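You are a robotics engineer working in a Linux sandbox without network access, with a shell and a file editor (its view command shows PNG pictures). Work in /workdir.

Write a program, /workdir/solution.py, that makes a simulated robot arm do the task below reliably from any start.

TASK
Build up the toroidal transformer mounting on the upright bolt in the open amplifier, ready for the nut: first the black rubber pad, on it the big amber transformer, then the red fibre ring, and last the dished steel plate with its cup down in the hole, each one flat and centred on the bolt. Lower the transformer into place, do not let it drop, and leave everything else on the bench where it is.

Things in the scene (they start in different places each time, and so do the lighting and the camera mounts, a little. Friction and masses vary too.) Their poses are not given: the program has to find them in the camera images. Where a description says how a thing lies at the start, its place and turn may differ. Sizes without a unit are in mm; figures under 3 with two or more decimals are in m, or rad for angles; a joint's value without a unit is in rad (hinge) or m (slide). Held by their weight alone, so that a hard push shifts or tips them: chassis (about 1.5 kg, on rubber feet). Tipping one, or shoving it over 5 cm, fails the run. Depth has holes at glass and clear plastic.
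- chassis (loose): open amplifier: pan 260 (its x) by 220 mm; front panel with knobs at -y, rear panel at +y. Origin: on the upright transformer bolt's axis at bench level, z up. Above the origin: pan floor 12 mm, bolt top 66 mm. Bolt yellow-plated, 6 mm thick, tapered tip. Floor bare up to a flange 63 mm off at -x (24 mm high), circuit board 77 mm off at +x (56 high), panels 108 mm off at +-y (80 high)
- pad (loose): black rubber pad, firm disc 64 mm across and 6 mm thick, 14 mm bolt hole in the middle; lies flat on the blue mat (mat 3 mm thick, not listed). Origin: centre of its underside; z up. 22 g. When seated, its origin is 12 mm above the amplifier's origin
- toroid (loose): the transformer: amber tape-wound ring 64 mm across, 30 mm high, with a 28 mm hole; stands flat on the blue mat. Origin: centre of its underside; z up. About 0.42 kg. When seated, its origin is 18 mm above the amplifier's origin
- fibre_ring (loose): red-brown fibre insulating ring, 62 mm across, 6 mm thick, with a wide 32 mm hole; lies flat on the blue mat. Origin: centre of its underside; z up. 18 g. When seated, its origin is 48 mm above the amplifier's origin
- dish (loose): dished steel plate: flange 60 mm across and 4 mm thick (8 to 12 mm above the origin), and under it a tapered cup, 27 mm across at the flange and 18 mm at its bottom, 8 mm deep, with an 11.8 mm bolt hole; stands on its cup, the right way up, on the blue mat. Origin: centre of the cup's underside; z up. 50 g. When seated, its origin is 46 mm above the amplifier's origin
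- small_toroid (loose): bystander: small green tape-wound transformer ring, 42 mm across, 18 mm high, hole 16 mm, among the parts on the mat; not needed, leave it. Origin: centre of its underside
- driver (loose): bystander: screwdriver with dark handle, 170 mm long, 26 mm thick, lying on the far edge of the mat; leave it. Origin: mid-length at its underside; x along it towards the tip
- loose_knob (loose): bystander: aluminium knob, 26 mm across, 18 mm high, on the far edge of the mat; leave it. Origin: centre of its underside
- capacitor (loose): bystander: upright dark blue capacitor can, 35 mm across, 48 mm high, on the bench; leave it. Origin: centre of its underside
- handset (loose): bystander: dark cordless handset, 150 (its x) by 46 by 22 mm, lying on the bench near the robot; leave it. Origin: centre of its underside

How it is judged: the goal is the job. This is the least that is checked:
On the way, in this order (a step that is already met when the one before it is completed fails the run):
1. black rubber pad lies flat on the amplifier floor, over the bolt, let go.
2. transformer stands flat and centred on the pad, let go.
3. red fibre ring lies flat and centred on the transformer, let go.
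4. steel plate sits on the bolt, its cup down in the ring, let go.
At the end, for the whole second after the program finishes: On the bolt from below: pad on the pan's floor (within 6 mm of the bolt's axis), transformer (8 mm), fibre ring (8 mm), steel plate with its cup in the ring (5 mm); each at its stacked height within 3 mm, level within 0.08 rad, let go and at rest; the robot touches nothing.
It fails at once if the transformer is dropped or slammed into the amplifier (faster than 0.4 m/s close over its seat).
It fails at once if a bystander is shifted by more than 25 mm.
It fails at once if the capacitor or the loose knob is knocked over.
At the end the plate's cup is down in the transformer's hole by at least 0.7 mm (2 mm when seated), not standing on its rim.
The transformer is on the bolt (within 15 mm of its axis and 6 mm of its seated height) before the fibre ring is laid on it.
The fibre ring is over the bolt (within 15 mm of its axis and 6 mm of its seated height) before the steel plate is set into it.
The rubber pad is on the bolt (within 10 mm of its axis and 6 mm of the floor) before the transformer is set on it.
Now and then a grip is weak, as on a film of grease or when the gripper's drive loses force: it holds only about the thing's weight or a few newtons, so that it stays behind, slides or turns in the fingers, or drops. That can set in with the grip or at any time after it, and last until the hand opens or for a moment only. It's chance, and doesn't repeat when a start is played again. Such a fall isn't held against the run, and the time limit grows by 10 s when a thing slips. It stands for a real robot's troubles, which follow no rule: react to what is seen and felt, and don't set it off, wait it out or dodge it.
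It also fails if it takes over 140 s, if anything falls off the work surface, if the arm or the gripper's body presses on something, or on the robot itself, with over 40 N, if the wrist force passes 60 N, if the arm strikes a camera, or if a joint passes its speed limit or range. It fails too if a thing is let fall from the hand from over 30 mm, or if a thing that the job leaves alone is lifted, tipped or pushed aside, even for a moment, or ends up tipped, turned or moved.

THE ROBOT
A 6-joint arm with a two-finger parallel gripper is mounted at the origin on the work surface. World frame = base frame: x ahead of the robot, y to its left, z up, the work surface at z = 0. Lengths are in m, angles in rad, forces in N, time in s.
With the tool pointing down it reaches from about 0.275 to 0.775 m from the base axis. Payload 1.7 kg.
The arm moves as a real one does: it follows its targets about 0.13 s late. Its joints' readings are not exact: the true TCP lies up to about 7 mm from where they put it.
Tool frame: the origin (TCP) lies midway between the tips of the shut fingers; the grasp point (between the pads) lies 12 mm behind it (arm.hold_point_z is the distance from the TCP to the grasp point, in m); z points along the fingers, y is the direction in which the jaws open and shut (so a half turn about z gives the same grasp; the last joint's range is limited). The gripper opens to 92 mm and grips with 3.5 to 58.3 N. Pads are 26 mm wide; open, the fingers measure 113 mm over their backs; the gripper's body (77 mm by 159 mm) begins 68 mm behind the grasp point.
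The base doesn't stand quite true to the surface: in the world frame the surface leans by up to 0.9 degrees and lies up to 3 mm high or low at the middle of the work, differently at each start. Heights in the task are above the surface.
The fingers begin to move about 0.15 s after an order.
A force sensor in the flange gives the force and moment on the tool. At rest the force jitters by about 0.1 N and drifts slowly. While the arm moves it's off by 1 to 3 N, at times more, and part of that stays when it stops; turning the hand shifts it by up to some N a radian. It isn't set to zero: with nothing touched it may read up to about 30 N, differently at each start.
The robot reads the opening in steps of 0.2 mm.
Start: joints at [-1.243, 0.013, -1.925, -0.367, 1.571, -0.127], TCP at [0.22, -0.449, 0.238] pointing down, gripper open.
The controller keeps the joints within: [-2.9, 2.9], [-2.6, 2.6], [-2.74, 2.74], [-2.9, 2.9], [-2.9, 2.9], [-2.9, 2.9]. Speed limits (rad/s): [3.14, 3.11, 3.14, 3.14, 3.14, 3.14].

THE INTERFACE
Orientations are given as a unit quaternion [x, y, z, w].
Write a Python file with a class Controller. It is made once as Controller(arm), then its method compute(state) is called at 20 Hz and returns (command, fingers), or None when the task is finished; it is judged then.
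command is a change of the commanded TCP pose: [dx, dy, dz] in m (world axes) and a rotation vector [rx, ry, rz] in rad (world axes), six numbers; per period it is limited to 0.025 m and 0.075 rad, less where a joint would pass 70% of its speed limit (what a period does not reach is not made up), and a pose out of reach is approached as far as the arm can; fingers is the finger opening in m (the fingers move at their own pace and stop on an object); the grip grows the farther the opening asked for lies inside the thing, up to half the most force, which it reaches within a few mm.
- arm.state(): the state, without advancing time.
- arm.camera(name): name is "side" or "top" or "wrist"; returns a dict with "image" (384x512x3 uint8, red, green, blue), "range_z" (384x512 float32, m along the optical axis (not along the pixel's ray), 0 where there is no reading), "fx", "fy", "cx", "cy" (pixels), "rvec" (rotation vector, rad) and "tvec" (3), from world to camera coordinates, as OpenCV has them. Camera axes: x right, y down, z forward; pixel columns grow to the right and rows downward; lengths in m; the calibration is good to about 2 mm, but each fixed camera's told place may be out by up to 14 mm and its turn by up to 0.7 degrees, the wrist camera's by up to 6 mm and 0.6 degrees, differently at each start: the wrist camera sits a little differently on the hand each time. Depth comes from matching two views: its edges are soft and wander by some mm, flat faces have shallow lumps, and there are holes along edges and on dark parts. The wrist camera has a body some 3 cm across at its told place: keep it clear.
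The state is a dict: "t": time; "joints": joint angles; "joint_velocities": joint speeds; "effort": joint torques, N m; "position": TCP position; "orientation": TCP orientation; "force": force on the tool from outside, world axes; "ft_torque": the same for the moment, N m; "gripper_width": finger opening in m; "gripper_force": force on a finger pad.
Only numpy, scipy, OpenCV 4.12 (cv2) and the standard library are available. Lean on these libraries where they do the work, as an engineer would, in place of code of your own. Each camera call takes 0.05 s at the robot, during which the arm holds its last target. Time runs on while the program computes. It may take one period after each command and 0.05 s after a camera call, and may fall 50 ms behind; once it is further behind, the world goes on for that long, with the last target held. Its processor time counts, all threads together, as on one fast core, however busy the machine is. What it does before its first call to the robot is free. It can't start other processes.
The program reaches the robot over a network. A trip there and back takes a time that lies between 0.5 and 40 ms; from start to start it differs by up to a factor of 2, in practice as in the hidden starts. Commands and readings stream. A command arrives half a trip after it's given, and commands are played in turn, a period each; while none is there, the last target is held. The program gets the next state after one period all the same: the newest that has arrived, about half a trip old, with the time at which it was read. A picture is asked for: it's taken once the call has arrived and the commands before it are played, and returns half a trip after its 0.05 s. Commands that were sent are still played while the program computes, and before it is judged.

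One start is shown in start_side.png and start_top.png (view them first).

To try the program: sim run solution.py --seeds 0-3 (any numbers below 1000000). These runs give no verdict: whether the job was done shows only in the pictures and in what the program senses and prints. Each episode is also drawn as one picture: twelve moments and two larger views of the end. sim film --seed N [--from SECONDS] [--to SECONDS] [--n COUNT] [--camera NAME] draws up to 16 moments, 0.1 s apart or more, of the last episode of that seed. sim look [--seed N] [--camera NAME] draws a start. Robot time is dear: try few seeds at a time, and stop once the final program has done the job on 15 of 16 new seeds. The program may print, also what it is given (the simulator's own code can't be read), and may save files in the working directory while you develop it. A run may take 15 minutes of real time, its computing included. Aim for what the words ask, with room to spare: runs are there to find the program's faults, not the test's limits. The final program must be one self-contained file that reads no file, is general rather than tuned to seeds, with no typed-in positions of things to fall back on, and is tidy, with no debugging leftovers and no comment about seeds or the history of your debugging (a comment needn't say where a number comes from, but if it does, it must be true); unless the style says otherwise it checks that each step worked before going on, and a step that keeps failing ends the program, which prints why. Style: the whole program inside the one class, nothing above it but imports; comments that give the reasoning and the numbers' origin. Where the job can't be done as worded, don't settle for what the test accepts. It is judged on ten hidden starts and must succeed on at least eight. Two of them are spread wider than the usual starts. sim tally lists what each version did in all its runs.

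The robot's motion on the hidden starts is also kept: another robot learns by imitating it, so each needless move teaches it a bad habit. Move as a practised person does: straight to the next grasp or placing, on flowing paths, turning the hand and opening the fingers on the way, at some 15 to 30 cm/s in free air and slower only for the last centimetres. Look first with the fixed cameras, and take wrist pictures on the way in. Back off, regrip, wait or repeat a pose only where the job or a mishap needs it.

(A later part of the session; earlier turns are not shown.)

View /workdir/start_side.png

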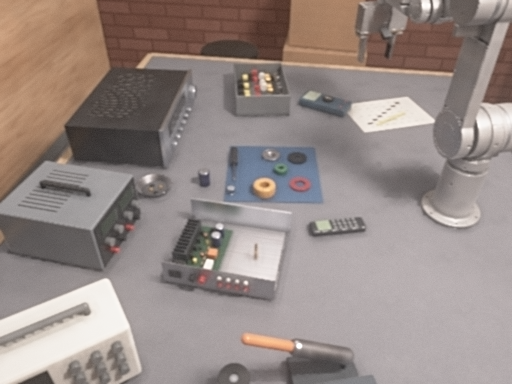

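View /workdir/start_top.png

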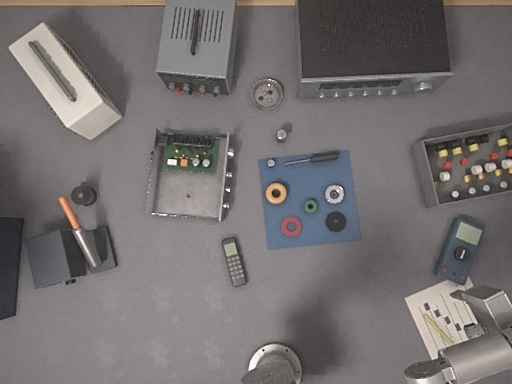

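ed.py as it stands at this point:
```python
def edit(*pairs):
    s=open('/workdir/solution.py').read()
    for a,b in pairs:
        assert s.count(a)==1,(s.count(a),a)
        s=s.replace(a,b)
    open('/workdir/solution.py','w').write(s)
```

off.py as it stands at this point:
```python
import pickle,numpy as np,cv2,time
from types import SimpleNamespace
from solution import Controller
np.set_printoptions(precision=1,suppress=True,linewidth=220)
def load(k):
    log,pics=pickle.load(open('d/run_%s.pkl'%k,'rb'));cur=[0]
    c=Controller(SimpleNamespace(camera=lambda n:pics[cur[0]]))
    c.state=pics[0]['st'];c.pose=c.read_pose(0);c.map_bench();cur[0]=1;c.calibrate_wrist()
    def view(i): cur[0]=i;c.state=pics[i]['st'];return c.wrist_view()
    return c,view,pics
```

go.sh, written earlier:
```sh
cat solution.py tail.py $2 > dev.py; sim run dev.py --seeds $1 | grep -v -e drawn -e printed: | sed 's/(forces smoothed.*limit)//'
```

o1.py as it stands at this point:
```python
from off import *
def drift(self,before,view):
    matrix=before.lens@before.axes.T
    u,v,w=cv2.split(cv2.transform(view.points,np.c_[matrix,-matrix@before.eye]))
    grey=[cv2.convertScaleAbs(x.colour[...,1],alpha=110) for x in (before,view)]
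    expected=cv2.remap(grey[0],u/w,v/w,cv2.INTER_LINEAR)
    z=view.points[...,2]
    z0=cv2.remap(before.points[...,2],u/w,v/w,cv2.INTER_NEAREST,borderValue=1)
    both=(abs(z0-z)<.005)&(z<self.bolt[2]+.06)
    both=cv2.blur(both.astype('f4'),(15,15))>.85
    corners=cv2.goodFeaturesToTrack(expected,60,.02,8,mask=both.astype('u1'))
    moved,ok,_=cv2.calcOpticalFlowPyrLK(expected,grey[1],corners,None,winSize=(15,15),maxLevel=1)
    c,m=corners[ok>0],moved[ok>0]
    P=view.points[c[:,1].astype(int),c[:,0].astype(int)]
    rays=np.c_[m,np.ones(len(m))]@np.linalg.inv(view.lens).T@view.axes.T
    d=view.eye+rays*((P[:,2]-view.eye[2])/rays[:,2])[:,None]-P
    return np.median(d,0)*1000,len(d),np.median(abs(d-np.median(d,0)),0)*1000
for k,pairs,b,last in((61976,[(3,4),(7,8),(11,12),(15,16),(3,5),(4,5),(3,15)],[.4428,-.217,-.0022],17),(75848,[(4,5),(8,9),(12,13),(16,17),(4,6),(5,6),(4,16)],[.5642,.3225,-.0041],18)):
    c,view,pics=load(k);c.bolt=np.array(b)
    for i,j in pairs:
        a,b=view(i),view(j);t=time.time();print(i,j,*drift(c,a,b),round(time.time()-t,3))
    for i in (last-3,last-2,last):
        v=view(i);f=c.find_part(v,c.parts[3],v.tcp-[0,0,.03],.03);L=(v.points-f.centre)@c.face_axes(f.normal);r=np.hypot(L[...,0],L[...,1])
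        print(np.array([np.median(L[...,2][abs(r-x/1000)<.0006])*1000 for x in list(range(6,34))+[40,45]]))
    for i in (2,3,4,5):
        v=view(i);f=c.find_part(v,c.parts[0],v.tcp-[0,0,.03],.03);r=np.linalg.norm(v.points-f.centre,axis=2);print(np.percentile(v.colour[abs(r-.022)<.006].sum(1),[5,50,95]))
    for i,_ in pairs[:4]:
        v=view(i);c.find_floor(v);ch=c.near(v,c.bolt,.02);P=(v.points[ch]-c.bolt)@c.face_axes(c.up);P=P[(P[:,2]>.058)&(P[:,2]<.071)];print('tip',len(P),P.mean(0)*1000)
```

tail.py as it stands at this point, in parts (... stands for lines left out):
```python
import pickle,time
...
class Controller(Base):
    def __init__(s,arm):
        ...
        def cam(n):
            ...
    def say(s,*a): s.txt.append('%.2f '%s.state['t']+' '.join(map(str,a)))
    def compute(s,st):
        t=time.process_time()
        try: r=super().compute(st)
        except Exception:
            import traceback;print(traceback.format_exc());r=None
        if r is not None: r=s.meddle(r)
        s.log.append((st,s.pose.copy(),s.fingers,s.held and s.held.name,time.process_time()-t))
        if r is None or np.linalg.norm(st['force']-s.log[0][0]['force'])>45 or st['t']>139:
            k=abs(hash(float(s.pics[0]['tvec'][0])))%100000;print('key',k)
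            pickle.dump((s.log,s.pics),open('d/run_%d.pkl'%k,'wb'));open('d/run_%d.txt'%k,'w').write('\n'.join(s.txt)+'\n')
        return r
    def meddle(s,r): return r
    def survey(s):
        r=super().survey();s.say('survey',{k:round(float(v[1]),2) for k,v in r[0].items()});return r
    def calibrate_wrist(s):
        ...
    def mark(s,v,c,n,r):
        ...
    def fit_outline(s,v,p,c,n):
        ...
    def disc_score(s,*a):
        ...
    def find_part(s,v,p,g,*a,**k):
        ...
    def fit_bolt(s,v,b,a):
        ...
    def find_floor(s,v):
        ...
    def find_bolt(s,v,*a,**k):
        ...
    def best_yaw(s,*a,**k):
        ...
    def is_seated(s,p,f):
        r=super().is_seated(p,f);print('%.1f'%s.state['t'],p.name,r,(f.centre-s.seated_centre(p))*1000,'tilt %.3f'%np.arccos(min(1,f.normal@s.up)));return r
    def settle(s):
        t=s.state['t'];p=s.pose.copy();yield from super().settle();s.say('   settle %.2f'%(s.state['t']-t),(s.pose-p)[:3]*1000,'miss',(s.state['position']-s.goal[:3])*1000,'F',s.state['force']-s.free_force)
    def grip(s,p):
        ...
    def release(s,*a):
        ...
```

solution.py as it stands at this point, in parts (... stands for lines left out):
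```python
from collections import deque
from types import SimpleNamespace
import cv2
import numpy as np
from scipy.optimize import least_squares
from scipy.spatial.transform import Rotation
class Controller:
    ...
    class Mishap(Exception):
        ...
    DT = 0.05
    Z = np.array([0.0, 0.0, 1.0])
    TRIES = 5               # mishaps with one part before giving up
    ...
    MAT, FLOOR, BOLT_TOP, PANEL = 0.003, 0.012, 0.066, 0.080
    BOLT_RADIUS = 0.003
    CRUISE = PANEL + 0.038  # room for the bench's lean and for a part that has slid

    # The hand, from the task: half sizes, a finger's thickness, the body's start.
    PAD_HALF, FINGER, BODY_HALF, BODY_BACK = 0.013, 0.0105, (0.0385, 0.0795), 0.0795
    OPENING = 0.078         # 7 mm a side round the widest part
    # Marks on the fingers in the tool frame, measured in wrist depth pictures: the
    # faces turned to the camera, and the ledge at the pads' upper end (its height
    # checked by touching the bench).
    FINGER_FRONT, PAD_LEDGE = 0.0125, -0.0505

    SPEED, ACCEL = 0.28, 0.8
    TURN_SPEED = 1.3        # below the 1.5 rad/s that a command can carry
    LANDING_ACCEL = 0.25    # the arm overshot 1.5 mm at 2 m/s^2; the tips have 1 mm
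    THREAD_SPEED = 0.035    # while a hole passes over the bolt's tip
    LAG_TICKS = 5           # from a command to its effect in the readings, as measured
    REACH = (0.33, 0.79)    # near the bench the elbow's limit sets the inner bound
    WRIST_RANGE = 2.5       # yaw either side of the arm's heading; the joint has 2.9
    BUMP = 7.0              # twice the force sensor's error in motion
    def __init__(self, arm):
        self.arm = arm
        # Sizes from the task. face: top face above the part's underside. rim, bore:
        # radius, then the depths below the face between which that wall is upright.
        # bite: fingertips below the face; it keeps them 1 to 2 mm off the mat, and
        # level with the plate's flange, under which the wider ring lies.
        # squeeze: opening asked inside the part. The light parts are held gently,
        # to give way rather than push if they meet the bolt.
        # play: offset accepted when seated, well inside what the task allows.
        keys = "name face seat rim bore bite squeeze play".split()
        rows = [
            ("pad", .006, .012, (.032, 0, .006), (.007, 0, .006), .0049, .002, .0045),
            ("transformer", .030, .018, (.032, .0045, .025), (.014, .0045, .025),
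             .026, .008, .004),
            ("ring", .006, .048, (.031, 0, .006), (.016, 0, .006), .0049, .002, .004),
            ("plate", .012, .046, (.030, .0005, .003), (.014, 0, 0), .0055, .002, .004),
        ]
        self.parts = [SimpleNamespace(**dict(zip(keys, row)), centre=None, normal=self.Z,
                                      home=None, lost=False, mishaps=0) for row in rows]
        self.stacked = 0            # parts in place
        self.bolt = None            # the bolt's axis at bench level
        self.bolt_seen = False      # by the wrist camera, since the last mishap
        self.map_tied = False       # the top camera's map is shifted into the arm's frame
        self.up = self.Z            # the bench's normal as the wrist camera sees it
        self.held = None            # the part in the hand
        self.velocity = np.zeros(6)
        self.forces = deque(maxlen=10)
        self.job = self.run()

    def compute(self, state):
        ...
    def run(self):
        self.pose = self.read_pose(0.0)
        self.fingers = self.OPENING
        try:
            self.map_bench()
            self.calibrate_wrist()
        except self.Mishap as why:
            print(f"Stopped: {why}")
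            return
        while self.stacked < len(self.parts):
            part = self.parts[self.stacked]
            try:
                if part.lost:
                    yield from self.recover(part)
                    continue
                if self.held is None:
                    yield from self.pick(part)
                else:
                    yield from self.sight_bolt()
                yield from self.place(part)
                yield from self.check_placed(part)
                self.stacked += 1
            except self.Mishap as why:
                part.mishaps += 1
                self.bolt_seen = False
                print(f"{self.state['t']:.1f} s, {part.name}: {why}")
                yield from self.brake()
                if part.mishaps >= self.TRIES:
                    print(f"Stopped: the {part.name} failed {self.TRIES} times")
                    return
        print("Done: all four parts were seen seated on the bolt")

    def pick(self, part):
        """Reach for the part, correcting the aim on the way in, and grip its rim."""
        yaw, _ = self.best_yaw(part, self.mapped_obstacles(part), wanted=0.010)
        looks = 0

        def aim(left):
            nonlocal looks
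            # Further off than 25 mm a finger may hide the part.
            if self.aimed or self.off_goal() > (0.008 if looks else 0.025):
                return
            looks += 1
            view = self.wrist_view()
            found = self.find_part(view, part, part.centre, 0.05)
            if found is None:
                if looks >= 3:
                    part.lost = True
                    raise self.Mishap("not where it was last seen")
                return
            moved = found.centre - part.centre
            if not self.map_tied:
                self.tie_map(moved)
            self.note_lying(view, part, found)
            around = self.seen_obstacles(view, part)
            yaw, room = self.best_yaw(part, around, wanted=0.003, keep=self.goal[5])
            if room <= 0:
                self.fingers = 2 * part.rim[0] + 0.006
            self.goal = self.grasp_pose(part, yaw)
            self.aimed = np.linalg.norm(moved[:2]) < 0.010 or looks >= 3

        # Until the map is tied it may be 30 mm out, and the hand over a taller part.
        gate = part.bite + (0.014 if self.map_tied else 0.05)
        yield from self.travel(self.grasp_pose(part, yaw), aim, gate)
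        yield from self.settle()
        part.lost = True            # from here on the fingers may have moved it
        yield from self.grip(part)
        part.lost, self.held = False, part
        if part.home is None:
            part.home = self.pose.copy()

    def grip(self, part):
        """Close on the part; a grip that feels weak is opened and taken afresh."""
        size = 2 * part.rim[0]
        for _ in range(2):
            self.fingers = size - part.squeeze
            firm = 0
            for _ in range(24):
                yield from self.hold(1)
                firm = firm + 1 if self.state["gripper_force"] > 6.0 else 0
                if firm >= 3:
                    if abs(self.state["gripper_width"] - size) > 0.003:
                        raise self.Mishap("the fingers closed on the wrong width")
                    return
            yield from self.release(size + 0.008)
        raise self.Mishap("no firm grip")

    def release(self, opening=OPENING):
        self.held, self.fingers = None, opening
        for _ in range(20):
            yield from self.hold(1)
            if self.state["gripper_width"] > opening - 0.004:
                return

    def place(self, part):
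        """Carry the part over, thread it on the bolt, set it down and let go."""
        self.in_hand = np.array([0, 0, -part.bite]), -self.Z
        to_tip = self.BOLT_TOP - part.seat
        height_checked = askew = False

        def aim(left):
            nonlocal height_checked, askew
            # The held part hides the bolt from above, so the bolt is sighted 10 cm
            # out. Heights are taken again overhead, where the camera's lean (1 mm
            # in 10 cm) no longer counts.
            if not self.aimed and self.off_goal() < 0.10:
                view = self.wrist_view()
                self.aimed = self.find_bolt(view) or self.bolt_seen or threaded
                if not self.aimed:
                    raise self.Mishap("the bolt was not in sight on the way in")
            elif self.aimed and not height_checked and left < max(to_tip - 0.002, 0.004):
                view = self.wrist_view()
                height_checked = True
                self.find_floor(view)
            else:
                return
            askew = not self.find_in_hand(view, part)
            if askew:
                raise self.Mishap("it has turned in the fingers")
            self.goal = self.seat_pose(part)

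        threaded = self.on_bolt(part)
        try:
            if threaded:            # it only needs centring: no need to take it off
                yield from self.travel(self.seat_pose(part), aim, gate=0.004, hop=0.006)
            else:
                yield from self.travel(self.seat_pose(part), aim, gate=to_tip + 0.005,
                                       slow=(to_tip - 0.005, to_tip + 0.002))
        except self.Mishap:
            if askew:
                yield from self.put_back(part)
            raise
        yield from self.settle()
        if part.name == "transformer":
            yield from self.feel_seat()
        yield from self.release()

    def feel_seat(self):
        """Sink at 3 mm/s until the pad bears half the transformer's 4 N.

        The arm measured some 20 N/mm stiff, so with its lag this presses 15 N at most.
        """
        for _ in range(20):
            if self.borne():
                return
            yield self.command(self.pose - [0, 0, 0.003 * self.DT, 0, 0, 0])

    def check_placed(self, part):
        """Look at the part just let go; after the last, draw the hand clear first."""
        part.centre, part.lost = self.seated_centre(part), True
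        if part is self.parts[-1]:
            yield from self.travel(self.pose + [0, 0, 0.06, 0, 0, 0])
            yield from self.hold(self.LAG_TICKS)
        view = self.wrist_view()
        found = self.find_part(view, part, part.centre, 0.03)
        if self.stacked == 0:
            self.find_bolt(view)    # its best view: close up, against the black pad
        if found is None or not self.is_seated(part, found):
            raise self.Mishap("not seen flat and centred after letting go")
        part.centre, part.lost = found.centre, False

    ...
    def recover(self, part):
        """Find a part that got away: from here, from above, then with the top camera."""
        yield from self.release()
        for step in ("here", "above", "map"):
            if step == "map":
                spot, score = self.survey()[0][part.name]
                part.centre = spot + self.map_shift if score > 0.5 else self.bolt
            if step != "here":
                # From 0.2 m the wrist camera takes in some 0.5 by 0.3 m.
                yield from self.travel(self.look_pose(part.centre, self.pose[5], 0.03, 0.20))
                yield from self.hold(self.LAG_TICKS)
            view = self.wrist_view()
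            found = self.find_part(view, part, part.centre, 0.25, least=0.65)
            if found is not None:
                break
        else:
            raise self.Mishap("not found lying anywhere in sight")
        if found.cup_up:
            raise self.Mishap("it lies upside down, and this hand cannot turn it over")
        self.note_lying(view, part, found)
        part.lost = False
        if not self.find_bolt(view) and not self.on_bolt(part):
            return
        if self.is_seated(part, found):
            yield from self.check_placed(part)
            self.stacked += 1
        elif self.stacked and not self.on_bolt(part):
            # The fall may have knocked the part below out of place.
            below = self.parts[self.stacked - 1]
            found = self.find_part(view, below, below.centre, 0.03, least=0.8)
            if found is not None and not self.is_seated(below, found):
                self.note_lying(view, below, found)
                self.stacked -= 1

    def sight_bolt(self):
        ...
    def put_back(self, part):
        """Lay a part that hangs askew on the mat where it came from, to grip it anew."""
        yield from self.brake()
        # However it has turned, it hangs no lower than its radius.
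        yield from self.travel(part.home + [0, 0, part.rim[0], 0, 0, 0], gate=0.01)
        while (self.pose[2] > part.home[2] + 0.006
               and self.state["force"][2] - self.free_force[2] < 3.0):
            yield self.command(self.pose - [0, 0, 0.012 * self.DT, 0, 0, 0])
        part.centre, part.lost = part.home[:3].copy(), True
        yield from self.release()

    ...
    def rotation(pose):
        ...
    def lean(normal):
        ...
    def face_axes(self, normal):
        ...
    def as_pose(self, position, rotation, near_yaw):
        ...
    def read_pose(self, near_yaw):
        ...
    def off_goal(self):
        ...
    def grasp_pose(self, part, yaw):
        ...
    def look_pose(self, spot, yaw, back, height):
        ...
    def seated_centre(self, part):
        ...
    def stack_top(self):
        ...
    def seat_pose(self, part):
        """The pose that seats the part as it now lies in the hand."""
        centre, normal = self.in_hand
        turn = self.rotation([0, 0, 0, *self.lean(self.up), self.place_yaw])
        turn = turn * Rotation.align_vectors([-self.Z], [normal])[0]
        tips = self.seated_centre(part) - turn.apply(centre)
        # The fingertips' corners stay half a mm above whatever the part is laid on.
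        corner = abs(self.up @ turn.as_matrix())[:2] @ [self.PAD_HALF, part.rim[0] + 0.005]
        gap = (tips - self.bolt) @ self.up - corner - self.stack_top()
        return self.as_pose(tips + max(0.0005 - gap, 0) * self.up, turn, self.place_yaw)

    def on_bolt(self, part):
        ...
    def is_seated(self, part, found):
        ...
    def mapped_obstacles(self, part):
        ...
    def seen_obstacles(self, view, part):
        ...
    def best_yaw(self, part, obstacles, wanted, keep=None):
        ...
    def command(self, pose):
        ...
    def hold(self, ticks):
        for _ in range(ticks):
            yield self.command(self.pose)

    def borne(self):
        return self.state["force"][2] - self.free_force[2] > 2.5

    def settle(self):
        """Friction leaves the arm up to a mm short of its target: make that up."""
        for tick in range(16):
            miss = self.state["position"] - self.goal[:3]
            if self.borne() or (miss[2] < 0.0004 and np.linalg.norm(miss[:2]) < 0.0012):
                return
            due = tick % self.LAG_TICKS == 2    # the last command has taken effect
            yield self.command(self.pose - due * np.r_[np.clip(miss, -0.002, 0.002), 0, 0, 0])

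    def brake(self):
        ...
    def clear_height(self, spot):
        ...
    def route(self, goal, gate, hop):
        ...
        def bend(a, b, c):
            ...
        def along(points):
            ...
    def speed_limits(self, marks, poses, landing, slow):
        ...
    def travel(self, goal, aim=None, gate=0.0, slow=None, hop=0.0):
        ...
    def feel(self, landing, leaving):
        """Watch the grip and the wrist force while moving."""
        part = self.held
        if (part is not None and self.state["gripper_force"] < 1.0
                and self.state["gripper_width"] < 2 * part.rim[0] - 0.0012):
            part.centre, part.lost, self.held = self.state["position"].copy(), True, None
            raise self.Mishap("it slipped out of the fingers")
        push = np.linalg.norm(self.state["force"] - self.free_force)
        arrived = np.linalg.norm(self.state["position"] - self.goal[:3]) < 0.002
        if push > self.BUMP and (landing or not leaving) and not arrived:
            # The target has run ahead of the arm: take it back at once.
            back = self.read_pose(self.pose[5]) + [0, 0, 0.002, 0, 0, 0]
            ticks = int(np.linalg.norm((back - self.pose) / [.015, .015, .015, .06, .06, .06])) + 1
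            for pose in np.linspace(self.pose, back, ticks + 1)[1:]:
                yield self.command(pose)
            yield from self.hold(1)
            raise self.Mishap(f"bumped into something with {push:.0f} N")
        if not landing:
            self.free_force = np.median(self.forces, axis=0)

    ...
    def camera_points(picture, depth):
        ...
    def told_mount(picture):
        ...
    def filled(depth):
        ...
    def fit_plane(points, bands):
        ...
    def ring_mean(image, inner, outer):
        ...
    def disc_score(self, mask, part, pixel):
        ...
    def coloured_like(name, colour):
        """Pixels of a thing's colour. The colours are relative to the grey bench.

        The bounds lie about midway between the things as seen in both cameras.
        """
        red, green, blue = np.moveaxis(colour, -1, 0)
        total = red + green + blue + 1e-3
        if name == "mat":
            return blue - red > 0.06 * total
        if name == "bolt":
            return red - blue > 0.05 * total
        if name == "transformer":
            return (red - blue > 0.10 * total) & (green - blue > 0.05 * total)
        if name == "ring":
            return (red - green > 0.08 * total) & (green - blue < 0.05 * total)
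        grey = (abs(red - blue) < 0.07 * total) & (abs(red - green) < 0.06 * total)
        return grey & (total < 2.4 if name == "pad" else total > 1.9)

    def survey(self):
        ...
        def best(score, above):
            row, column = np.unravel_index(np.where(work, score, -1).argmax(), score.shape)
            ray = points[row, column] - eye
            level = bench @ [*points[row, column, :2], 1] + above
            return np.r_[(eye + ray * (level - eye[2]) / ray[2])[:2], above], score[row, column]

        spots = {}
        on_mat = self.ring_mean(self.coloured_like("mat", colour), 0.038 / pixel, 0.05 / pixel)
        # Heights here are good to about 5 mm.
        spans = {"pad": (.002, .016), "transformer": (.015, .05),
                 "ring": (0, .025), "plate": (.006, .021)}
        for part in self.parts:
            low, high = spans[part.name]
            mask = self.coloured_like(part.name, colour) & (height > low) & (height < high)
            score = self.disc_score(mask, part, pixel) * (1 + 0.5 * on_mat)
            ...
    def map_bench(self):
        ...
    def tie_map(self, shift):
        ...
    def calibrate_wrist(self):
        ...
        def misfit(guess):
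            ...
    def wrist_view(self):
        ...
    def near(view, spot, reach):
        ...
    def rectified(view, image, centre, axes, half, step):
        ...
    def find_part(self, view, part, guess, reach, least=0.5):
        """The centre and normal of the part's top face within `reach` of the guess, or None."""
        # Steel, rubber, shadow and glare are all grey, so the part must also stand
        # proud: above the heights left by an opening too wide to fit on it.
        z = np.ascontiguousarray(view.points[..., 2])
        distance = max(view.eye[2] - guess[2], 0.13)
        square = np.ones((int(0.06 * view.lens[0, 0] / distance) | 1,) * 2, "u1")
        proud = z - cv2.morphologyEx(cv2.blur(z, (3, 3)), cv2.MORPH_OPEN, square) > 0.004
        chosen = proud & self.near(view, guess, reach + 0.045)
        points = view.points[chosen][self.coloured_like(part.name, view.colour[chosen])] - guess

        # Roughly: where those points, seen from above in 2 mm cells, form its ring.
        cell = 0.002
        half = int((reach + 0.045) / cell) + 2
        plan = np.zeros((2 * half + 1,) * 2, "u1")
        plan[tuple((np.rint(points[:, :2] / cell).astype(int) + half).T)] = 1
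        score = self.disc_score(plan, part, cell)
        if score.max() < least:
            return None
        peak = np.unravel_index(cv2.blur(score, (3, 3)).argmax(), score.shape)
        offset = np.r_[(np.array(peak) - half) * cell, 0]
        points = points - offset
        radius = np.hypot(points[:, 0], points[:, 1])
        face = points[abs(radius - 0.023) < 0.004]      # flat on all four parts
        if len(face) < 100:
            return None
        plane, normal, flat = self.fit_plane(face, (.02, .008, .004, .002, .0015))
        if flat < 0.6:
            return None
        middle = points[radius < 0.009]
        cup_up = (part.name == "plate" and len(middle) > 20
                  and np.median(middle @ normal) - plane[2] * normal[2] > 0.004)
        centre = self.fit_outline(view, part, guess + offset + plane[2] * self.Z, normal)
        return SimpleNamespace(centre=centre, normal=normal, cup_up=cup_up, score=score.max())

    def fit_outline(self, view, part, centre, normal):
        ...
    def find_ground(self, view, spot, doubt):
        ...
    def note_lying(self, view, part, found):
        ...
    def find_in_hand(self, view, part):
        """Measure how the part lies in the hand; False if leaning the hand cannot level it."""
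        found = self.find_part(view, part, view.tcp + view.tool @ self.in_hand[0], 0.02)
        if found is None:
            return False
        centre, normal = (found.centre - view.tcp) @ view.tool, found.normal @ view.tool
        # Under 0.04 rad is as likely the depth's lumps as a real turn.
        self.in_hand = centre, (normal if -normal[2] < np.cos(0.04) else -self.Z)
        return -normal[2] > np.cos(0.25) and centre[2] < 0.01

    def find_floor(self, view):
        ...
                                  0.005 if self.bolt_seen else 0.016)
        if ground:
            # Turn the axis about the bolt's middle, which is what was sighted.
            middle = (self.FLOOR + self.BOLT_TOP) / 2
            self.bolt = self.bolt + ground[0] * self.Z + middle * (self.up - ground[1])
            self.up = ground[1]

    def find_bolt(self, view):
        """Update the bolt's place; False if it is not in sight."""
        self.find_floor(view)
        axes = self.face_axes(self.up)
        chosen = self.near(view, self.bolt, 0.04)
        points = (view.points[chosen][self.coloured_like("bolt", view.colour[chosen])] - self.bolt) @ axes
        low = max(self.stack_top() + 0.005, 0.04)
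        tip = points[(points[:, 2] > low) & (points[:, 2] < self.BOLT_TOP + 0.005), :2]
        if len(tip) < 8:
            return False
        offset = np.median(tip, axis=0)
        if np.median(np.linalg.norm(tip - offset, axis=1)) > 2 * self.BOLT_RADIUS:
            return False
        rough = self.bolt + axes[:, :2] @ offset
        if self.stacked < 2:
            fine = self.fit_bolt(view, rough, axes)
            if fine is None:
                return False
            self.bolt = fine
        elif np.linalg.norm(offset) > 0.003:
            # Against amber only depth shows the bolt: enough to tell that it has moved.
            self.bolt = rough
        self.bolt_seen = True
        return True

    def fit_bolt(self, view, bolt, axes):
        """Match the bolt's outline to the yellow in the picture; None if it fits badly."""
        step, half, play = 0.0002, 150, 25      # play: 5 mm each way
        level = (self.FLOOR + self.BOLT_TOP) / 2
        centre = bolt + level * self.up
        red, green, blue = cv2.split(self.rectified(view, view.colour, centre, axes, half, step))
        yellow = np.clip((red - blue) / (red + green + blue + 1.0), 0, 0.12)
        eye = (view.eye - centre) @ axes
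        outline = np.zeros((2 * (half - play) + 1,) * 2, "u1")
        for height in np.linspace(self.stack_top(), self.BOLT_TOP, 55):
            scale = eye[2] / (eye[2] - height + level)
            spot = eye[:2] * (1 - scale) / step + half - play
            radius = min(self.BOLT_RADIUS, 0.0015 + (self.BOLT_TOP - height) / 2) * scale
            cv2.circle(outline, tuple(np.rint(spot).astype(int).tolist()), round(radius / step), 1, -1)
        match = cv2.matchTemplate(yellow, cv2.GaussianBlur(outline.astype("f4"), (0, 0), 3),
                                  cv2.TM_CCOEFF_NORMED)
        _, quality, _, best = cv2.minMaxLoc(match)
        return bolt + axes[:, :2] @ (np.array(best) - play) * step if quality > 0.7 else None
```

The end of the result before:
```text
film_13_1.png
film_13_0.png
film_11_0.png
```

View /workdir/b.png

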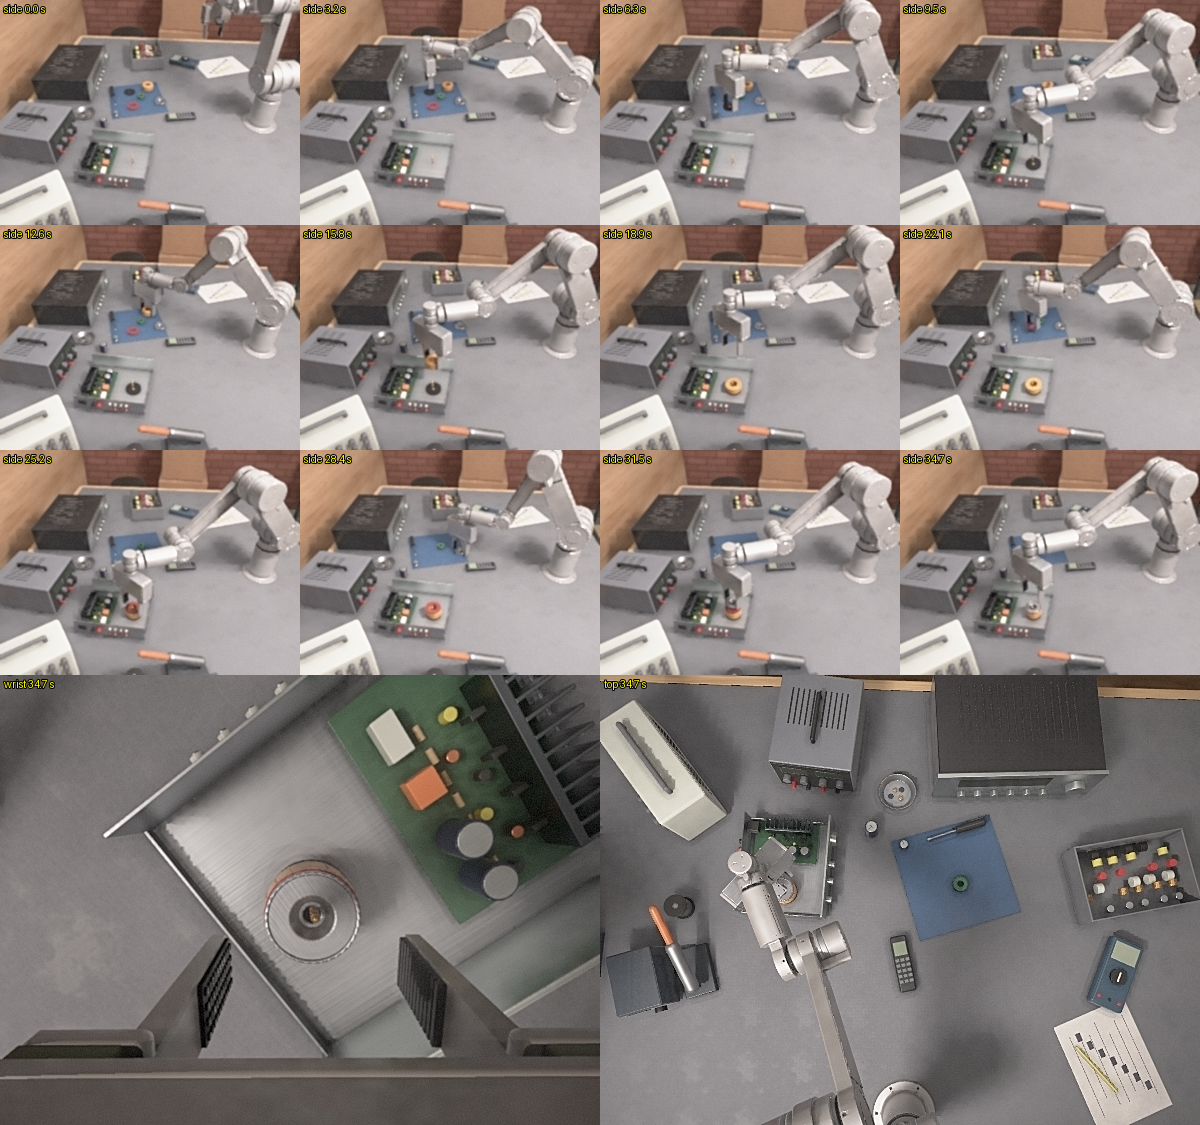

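```bash
cd /workdir; python3 - <<'E'
s=open('o1.py').read()
s=s[:s.index('    for i in (last-3')]
s=s.replace("    return np.median(d,0)","    im=cv2.merge([expected,grey[1],grey[1]]);[cv2.line(im,tuple(a.astype(int).tolist()),tuple((a+3*(b-a)).astype(int).tolist()),(0,0,255)) for a,b in zip(c,m)];ims.append(cv2.resize(im,None,fx=1.6,fy=1.6))\n    return np.median(d,0)")
s='ims=[]\n'+s+'''    for i,p in ((last-2,2),(last,3),(last-6,1),(last-10,0)):
        v=view(i);c.find_floor(v);q=c.parts[p];f=c.find_part(v,q,c.seated_centre(q),.02);print(q.name,(f.centre-c.seated_centre(q))*1000)
cv2.imwrite('a.png',np.vstack([np.hstack([ims[0],ims[3]]),np.hstack([ims[7],ims[10]])]))
'''
exec(s)
E
```

View /workdir/a.png

```text
3 4 [-0.6  1.6  0. ] 59 [0.8 1.4 0. ] 0.009
7 8 [-0.3  1.2  0. ] 60 [1.8 2.3 0. ] 0.007
11 12 [-0.1  2.6  0. ] 48 [1.8 1.8 0. ] 0.007
15 16 [-0.6  2.4  0. ] 56 [1.7 2.  0. ] 0.006
3 5 [-1.2  2.4  0. ] 49 [3.9 7.  0. ] 0.006
4 5 [0.2 0.1 0. ] 57 [0.4 0.3 0. ] 0.006
3 15 [-0.3 -0.   0. ] 60 [0.3 0.2 0. ] 0.006
ring [ 1.2 -1.4  0. ]
plate [ 0.8 -0.  -1.4]
transformer [ 1.2 -0.9 -0.2]
pad [ 0.6 -1.7 -0. ]
4 5 [ 1.6 -0.1  0. ] 44 [1.6 4.2 0. ] 0.005
8 9 [1.3 1.2 0. ] 43 [1.  3.5 0. ] 0.005
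12 13 [1.4 0.1 0. ] 45 [1.4 4.3 0. ] 0.005
16 17 [1.7 1.8 0. ] 39 [1.3 6.9 0. ] 0.005
4 6 [2.  0.3 0. ] 51 [1.1 2.6 0. ] 0.005
5 6 [0.6 0.4 0. ] 58 [0.3 0.4 0. ] 0.005
4 16 [0.1 0.2 0. ] 60 [0.4 0.7 0. ] 0.005
ring [-0.6 -0.3 -0.1]
plate [ 0.2  0.3 -1.5]
transformer [-1.1 -0.3 -0.2]
pad [-0.3 -0.6 -0. ]
```

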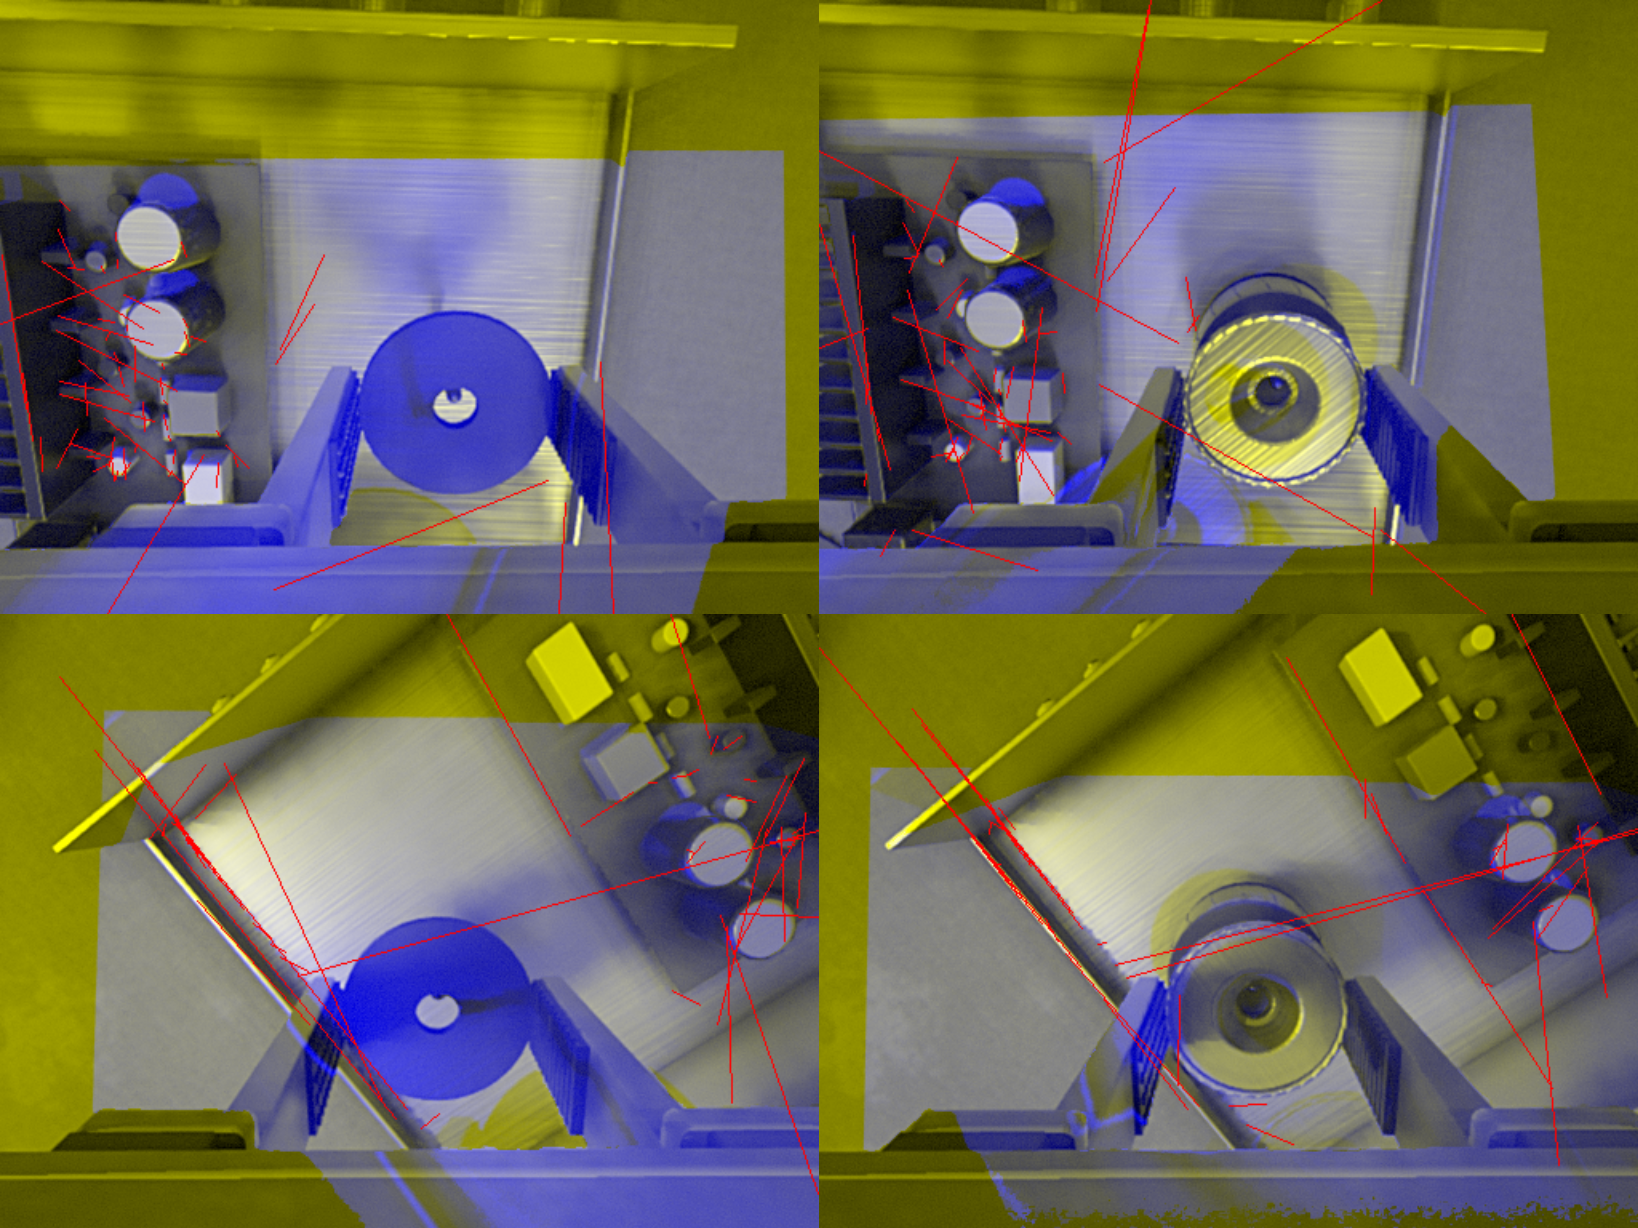

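```bash
cd /workdir; python3 - <<'E'
from ed import edit
s=open('solution.py').read()
s+='''
    def parallax(self, before, view):
        """How far the amplifier seems to have moved between two wrist pictures.

        Small errors in the turn of hand and camera make this up to 3 mm over the
        last 10 cm. The earlier picture is redrawn from the new place, by depth,
        and slid over the new one.
        """
        def detail(picture):    # free of exposure and shading
            grey = np.log(picture.colour[..., 1] + 0.2)
            return np.tanh(10 * (cv2.GaussianBlur(grey, (0, 0), 1) - cv2.GaussianBlur(grey, (0, 0), 3)))

        project = before.lens @ before.axes.T
        u, v, w = cv2.split(cv2.transform(view.points, np.c_[project, -project @ before.eye]))
        old, old_z = (cv2.remap(layer, u / w, v / w, cv2.INTER_LINEAR, borderValue=1)
                      for layer in (detail(before), before.points[..., 2]))
        shared = (abs(old_z - view.points[..., 2]) < 0.005) & view.scene
        step, half, play = 0.0005, 300, 10      # play: 5 mm each way
        centre, axes = self.bolt + 2 * self.FLOOR * self.up, self.face_axes(self.up)
        old, new = (self.rectified(view, np.pad((layer * shared)[1:-1, 1:-1], 1), centre, axes, size, step)
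                    for layer, size in ((old, half - play), (detail(view), half)))
        match = cv2.resize(cv2.matchTemplate(new, old, cv2.TM_CCORR_NORMED), None,
                           fx=5, fy=5, interpolation=cv2.INTER_CUBIC)
        _, quality, _, best = cv2.minMaxLoc(match)
        self.q=quality
        return axes[:, :2] @ ((np.array(best) - 2) / 5 - play) * step * (quality > 0.4)
'''
open('solution.py','w').write(s)
from off import *
for k,pairs,b,last in((61976,[(3,4),(7,8),(11,12),(15,16),(3,5),(4,5),(3,15)],[.4428,-.217,-.0022],17),(75848,[(4,5),(8,9),(12,13),(16,17),(4,6),(5,6),(4,16)],[.5642,.3225,-.0041],18)):
    c,view,pics=load(k);c.bolt=np.array(b)
    for i,j in pairs:
        a,b=view(i),view(j);t=time.process_time();print(i,j,c.parallax(a,b)*1000,round(c.q,2),round(time.process_time()-t,3))
edit(('        self.q=quality\n',''))
E
```

```text
3 4 [-0.4  1.2  0. ] 0.56 0.032
7 8 [-0.3  1.2  0. ] 0.63 0.024
11 12 [-0.4  1.3  0. ] 0.55 0.025
15 16 [-0.3  1.3  0. ] 0.58 0.024
3 5 [-0.  0.  0.] 0.32 0.024
4 5 [0. 0. 0.] 0.57 0.026
3 15 [-0.3  0.   0. ] 0.76 0.025
4 5 [1.2 0.2 0. ] 0.55 0.027
8 9 [1.1 0.  0. ] 0.58 0.026
12 13 [1.2 0.2 0. ] 0.58 0.029
16 17 [ 0.8 -0.1  0. ] 0.54 0.026
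4 6 [0. 0. 0.] 0.31 0.026
5 6 [0.4 0.4 0. ] 0.62 0.024
4 16 [0.2 0.2 0. ] 0.7 0.024
```

```bash
cd /workdir; python3 - <<'E'
from ed import edit
s=open('solution.py').read()
def between(a,b): return s[s.index(a):s.index(b)]
edit(
(between('        # bite: fingertips','        self.parts = ['),'''        # bite: fingertips below the face. The arm stops a little short, which leaves
        # them 1 to 2 mm off the mat for the thin parts.
        # play: offset accepted when seated, well inside what the task allows.
        # reads: how low the seated face measures (the plate's lies within a raised rim).
        keys = "name face seat rim bore bite play reads".split()
        rows = [
            ("pad", .006, .012, (.032, 0, .006), (.007, 0, .006), .0051, .005, 0),
            ("transformer", .030, .018, (.032, .0045, .025), (.014, .0045, .025), .026, .003, 0),
            ("ring", .006, .048, (.031, 0, .006), (.016, 0, .006), .0051, .003, 0),
            ("plate", .012, .046, (.030, .0005, .003), (.014, 0, 0), .0058, .004, .0014),
        ]
'''),
('''    # Marks on''','''    SQUEEZE = 0.006         # the parts grip up to 2 mm under size; this gives all 29 N
    # Marks on'''),
('size - part.squeeze','size - self.SQUEEZE'),
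('> 6.0 else 0\n                if firm >= 3','> 20.0 else 0\n                if firm >= 2'),
('- size) > 0.003:','- size) > 0.004:'),
('2 * part.rim[0] - 0.0012','2 * part.rim[0] - 0.004'),
('''        self.bolt_seen = False      # by the wrist camera, since the last mishap
''','''        self.bolt_seen = False      # by the wrist camera
        self.bolt_exact = False     # ... and from straight overhead, free of parallax
'''),
('''                self.bolt_seen = False
''',''),
('''        yield from self.settle()
        part.lost = True ''','''        yield from self.settle(0.001)
        part.lost = True '''),
(between('    def place(self','    def feel_seat'),'''    def place(self, part):
        """Carry the part over, thread it on the bolt, set it down and let go."""
        to_tip = self.BOLT_TOP - part.seat
        threaded = self.on_bolt(part)   # then it only needs centring, not taking off
        sighting = overhead = None
        askew = False

        def aim(left):
            nonlocal sighting, overhead, askew
            # The held part hides the bolt from above, so the bolt is sighted 10 cm
            # out. A second picture overhead takes out the parallax (once is enough)
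            # and gives the last word on heights and on the grip.
            if not (sighting or threaded) and self.off_goal() < 0.10:
                view = sighting = self.wrist_view()
                self.find_bolt(view)
                if not self.bolt_seen:
                    raise self.Mishap("the bolt was not in sight on the way in")
                self.aimed = self.bolt_exact
            elif not overhead and (left < to_tip if self.aimed else self.off_goal() < 0.012):
                view = overhead = self.wrist_view()
                self.find_floor(view)
                if sighting and not self.bolt_exact:
                    self.bolt, self.bolt_exact = self.bolt + self.parallax(sighting, view), True
                self.aimed = True
            else:
                return
            askew = not self.find_in_hand(view, part)
            if askew:
                raise self.Mishap("it has turned in the fingers")
            self.goal = self.seat_pose(part)

        try:
            if threaded:
                yield from self.travel(self.seat_pose(part), aim, gate=0.004, hop=0.006)
            else:
                yield from self.travel(self.seat_pose(part), aim, gate=to_tip + 0.010,
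                                       slow=(to_tip - 0.006, to_tip + 0.003))
        except self.Mishap:
            if askew:
                yield from self.put_back(part)
            raise
        yield from self.settle(0.0007)
        if part.name == "transformer":
            yield from self.feel_seat()
        yield from self.release()

'''),
('''        part.lost, self.held = False, part
''','''        part.lost, self.held = False, part
        self.in_hand = -part.bite * self.Z, -self.Z     # its face's centre and normal
'''),
('''        if self.stacked == 0:
            self.find_bolt(view)    # its best view: close up, against the black pad
''','''        if self.stacked == 0:       # a second measure of the bolt, against the black pad
            close_up = self.fit_bolt(view, self.bolt, self.face_axes(self.up))
            if close_up is not None:
                self.bolt = (self.bolt + close_up) / 2
'''),
('''        if not self.find_bolt(view) and not self.on_bolt(part):
            return
''','''        self.find_bolt(view)
'''),
(between("        # However it has turned","        part.centre, part.lost = part.home"),'''        centre, normal = self.in_hand
        hang = centre[2] + part.face * abs(normal[2]) + part.rim[0] * np.hypot(*normal[:2])
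        above = max(hang - (part.face - part.bite), 0) + 0.004
        yield from self.travel(part.home + [0, 0, above, 0, 0, 0], gate=0.01)
        # Its low edge lands first, and the mat turns it level between the fingers.
        while (self.pose[2] > part.home[2] + 0.004
               and self.state["force"][2] - self.free_force[2] < self.BUMP):
            yield self.command(self.pose - [0, 0, 0.007 * self.DT, 0, 0, 0])
'''),
(between("    def settle(self","    def brake"),'''    def settle(self, slack):
        """Friction leaves the arm about 1 mm short of its target: make up what exceeds `slack`."""
        for tick in range(16):
            miss = self.state["position"] - self.goal[:3]
            if self.borne() or (miss[2] < slack and np.linalg.norm(miss[:2]) < 0.0015):
                return
            trim = np.clip(miss - slack / 2 * self.Z, -0.002, 0.002)
            due = tick % self.LAG_TICKS == 2    # the last command has taken effect
            yield self.command(self.pose - due * np.r_[trim, 0, 0, 0])

'''),
('''        if push > self.BUMP and (landing or not leaving) and not arrived:
''','''        # On leaving, the load changes as weight is taken up or a contact is broken.
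        if push > self.BUMP * (3 if leaving and not landing else 1) and not arrived:
            self.bolt_exact = False
'''),
('''        if found is None:
            return False
        centre, normal = (found''','''        if found is None:           # take the worst: it hangs on edge
            self.in_hand = np.zeros(3), np.array([1.0, 0, 0])
            return False
        centre, normal = (found'''),
("self.in_hand[0], 0.02)","self.in_hand[0], 0.02, least=0.4)"),
(between("    def find_bolt(self","    def fit_bolt"),'''    def find_bolt(self, view):
        """Update the bolt's place if it is in sight and in doubt, or has plainly moved."""
        self.find_floor(view)
        axes = self.face_axes(self.up)
        chosen = self.near(view, self.bolt, 0.04)
        yellow = self.coloured_like("bolt", view.colour[chosen])
        points = (view.points[chosen][yellow] - self.bolt) @ axes
        low = self.BOLT_TOP - (0.009 if self.stacked else 0.025)    # clear of amber and red
        tip = points[(points[:, 2] > low) & (points[:, 2] < self.BOLT_TOP + 0.005), :2]
        if len(tip) < 8:
            return
        offset = np.median(tip, axis=0)
        if np.median(np.linalg.norm(tip - offset, axis=1)) > 1.5 * self.BOLT_RADIUS:
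            return
        # Depth places the tip within 3 mm. Colour does better, but not against amber.
        rough = self.bolt + axes[:, :2] @ offset
        fine = self.fit_bolt(view, rough, axes) if self.stacked < 2 else None
        sighted, doubt = (rough, 0.005) if fine is None else (fine, 0.003)
        if not self.bolt_exact or np.linalg.norm(sighted - self.bolt) > doubt:
            self.bolt, self.bolt_seen, self.bolt_exact = sighted, True, False

'''),
('(quality > 0.4)','(quality > 0.3)'),
('''        return grey & (total < 2.4 if name == "pad" else total > 1.9)''','''        return grey & (total < 3.0 if name == "pad" else total > 1.2)'''),
('''            score = self.disc_score(mask, part, pixel) *''','''            if part.name in ("pad", "plate"):   # alike here in all but brightness
                mask &= (colour.mean(axis=2) < 0.72) == (part.name == "pad")
            score = self.disc_score(mask, part, pixel) *'''),
('''        score = self.disc_score(plan, part, cell)
''','''        score = self.disc_score(plan, part, cell)
        x, y = np.ogrid[-half:half + 1, -half:half + 1]
        score[np.hypot(x, y) * cell > reach] = 0
        for other in self.parts[self.stacked + 1:]:     # those still waiting on the mat
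            if other is not part and self.map_tied:
                at = other.centre - guess
                score[np.hypot(x * cell - at[0], y * cell - at[1]) < 0.015] = 0
'''),
("        # The bounds lie" if 0 else '''The colours are relative to the grey bench.

        The bounds lie about midway between the things as seen in both cameras.
        """''','''Colours are relative to the grey bench."""'''),
)
t=open('tail.py').read()
t=t.replace("def settle(s):","def settle(s,k):").replace("super().settle()","super().settle(k)")
t=t.replace("        if r is not None: r=s.meddle(r)\n","""        if r is not None: r=s.meddle(r)
        if s.held:
            q=(st['position']+Rotation.from_quat(st['orientation']).apply(s.in_hand[0])-s.bolt)@s.face_axes(s.up);b=q[2]-s.held.face<.065 and np.hypot(*q[:2])<.02
            if b and not getattr(s,'b',0): s.entry=q[:2]*1000
            s.b=b
            w=st['gripper_force']<20
            if w!=getattr(s,'w',False): print('%.2f grip force %.1f'%(st['t'],st['gripper_force']))
            s.w=w
""").replace("f.normal@s.up)))","f.normal@s.up)),'entry',getattr(s,'entry',0))")
t+='''    def parallax(s,*a):
        r=super().parallax(*a);s.say('   parallax',r*1000);return r
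'''
open('tail.py','w').write(t)
E
sh go.sh 2-9; grep -h -e survey -e parallax -e fix $(ls -t d/run*.txt | head -8)
```

```text
seed 2: ran (32.68 s, 0.09 s of it while the program computed)
  peaks : {'wrist_N': 7.28, 'joint_speed': 0.39}
    8.6 pad True [-0.7 -0.8  0.4] tilt 0.001 entry [-1.1 -1.3]
    16.8 transformer True [-0.3 -0.3  0.3] tilt 0.002 entry [-0.1  0.1]
    20.39 grip force 4.1
    23.2 ring True [-0.  -0.3  0.3] tilt 0.002 entry [ 1.1 -0. ]
    26.92 grip force 29.2
    31.3 plate True [-0.9 -0.6 -1.5] tilt 0.003 entry [ 1.  -0.6]
    Done: all four parts were seen seated on the bolt
    key 73136
seed 3: ran (33.15 s, 0.08 s of it while the program computed)
  peaks : {'wrist_N': 6.13, 'joint_speed': 0.35}
    8.1 pad True [-0.6 -0.9  0.2] tilt 0.001 entry [ 1.3 -0. ]
    15.7 transformer True [-0.2 -0.3 -0.2] tilt 0.004 entry [ 1.3 -0.7]
    23.0 ring True [-0.  -0.3  0. ] tilt 0.001 entry [ 1.4 -0.3]
    31.7 plate True [-0.6  0.6 -1.6] tilt 0.002 entry [1.3 0.1]
    Done: all four parts were seen seated on the bolt
    key 6940
seed 4: ran (34.07 s, 0.08 s of it while the program computed)
  peaks : {'wrist_N': 8.29, 'joint_speed': 0.37}
    9.4 pad True [-0.4 -0.1  0.1] tilt 0.002 entry [-1.  -0.6]
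    18.1 transformer True [-0.1 -0.3 -0.2] tilt 0.004 entry [1.2 0.1]
    25.0 ring True [-0.  -0.3  0.1] tilt 0.001 entry [ 1.1 -0.5]
    32.7 plate True [-0.6 -0.6 -1.6] tilt 0.000 entry [ 1.  -0.5]
    Done: all four parts were seen seated on the bolt
    key 61296
seed 5: ran (33.98 s, 0.09 s of it while the program computed)
  peaks : {'wrist_N': 5.53, 'joint_speed': 0.31}
    8.0 pad True [ 0.3 -0.9  0.2] tilt 0.002 entry [-0.2 -0.2]
    15.6 transformer True [ 0.   0.2 -0.1] tilt 0.004 entry [ 1.  -0.3]
    23.8 ring True [-0.  -0.3  0.1] tilt 0.001 entry [ 1.3 -0.2]
    32.6 plate True [ 0.5 -0.6 -1.5] tilt 0.006 entry [ 0.9 -0.1]
    Done: all four parts were seen seated on the bolt
    key 52032
seed 6: ran (35.76 s, 0.09 s of it while the program computed)
  peaks : {'wrist_N': 7.69, 'joint_speed': 0.27}
    8.6 pad True [-0.5 -0.1  0.2] tilt 0.001 entry [-1.  -0.3]
    17.3 transformer True [-0.3 -0.3  0. ] tilt 0.001 entry [ 1.4 -0.4]
    26.0 ring True [ 0.3 -0.3  0.1] tilt 0.001 entry [ 1.  -0.5]
    34.4 plate True [-1.2 -0.3 -1.5] tilt 0.003 entry [ 1.2 -0.5]
    Done: all four parts were seen seated on the bolt
    key 77996
seed 7: ran (40.23 s, 0.07 s of it while the program computed)
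  peaks : {'wrist_N': 32.4, 'joint_speed': 0.3}
    4.34 grip force 9.2
    4.5 s, pad: it slipped out of the fingers
    5.2 pad False [  31.6 -347.2   -9. ] tilt 0.008 entry 0
    6.59 grip force 29.2
    6.9 s, pad: it slipped out of the fingers
    7.7 pad False [  35.4 -348.2   -9. ] tilt 0.008 entry 0
    9.3 s, pad: bumped into something with 33 N
    9.34 grip force 6.7
    9.8 s, pad: it slipped out of the fingers
    10.4 pad False [  35.8 -347.9   -9.1] tilt 0.008 entry 0
    11.54 grip force 29.2
    15.0 pad True [-1.1 -0.9 -0.2] tilt 0.001 entry [ 0.5 -0.5]
    23.3 transformer True [-0.2 -0.6 -0.5] tilt 0.004 entry [ 1.2 -0.4]
    30.1 ring True [-0.  -0.2 -0.2] tilt 0.002 entry [ 1.1 -0. ]
    38.9 plate True [-0.3  0.  -1.6] tilt 0.004 entry [ 1.4 -0.1]
    Done: all four parts were seen seated on the bolt
    key 66784
seed 8: ran (39.59 s, 0.07 s of it while the program computed)
  peaks : {'wrist_N': 6.25, 'joint_speed': 0.28}
    8.9 pad True [-0.6 -0.4  0.2] tilt 0.001 entry [-0.9 -0.2]
    17.4 transformer True [-0.  -0.3  0. ] tilt 0.001 entry [0.  0.1]
    22.20 grip force 16.4
    22.4 s, ring: it slipped out of the fingers
    23.1 ring False [119.3 658.6 -47.4] tilt 0.015 entry [0.  0.1]
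    24.52 grip force 29.1
    28.9 ring True [ 0.3 -0.3  0.1] tilt 0.002 entry [ 1.2 -0.9]
    38.2 plate True [-0.6 -0.6 -1.6] tilt 0.001 entry [ 0.8 -0.9]
    Done: all four parts were seen seated on the bolt
    key 2472
seed 9: ran (35.01 s, 0.07 s of it while the program computed)
  peaks : {'wrist_N': 5.63, 'joint_speed': 0.32}
    8.2 pad True [ 0.3 -0.1 -0. ] tilt 0.001 entry [-0.2 -1.1]
    15.2 transformer True [-0.   0.3 -0.2] tilt 0.002 entry [ 0.9 -0.2]
    20.45 grip force 16.4
    20.6 s, ring: it slipped out of the fingers
    21.4 ring False [  63.  -258.4  -47.5] tilt 0.003 entry [ 0.9 -0.2]
    23.32 grip force 29.2
    26.2 ring True [ 0.3 -0.2 -0.1] tilt 0.000 entry [ 1.3 -0.1]
    33.6 plate True [ 0.6  0.3 -1.6] tilt 0.001 entry [ 1.  -0.2]
    Done: all four parts were seen seated on the bolt
    key 75360
8 run
0.00 survey {'pad': 1.33, 'transformer': 1.37, 'ring': 1.39, 'plate': 1.47, 'bolt': 1.89}
0.00 fix [1.2 2.1 0.4] yaw -1.0851358380954401
7.35    parallax [ 0.5  1.3 -0. ]
15.34    parallax [ 0.9  1.3 -0. ]
0.00 survey {'pad': 1.24, 'transformer': 1.42, 'ring': 1.49, 'plate': 1.46, 'bolt': 1.74}
0.00 fix [-0.2 -2.4  1. ] yaw 0.9666842160854403
6.62    parallax [ 0.7 -0.8 -0. ]
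0.00 survey {'pad': 1.44, 'transformer': 1.34, 'ring': 1.48, 'plate': 1.26, 'bolt': 1.79}
0.00 fix [-0.4  1.7  1.3] yaw 1.0892264576530017
13.53    parallax [ 1.1 -0.  -0. ]
0.00 survey {'pad': 1.39, 'transformer': 1.39, 'ring': 1.49, 'plate': 1.31, 'bolt': 2.27}
0.00 fix [-0.1 -1.9  3.7] yaw -1.0991510901161887
7.08    parallax [-0.1  1.2  0. ]
0.00 survey {'pad': 1.22, 'transformer': 1.26, 'ring': 1.46, 'plate': 1.31, 'bolt': 1.96}
0.00 fix [ 4.3 -0.8 -2. ] yaw -0.8359938704058103
6.92    parallax [0.3 2.2 0. ]
14.90    parallax [0.2 1.9 0. ]
0.00 survey {'pad': 1.29, 'transformer': 1.35, 'ring': 1.44, 'plate': 1.32, 'bolt': 1.15}
0.00 fix [-1.8 -0.  -5.4] yaw -0.7721005140493049
7.83    parallax [-0.4  1.2  0. ]
0.00 survey {'pad': 1.17, 'transformer': 1.38, 'ring': 1.42, 'plate': 1.43, 'bolt': 1.58}
0.00 fix [-4.5 -1.5 -3.2] yaw 1.010999944248071
6.47    parallax [ 0.7 -0.6 -0. ]
0.00 survey {'pad': 1.27, 'transformer': 1.4, 'ring': 1.44, 'plate': 1.46, 'bolt': 1.33}
0.00 fix [-0.7 -0.3  1.7] yaw 0.9845383825336504
6.59    parallax [ 0.9 -0.7  0. ]
```

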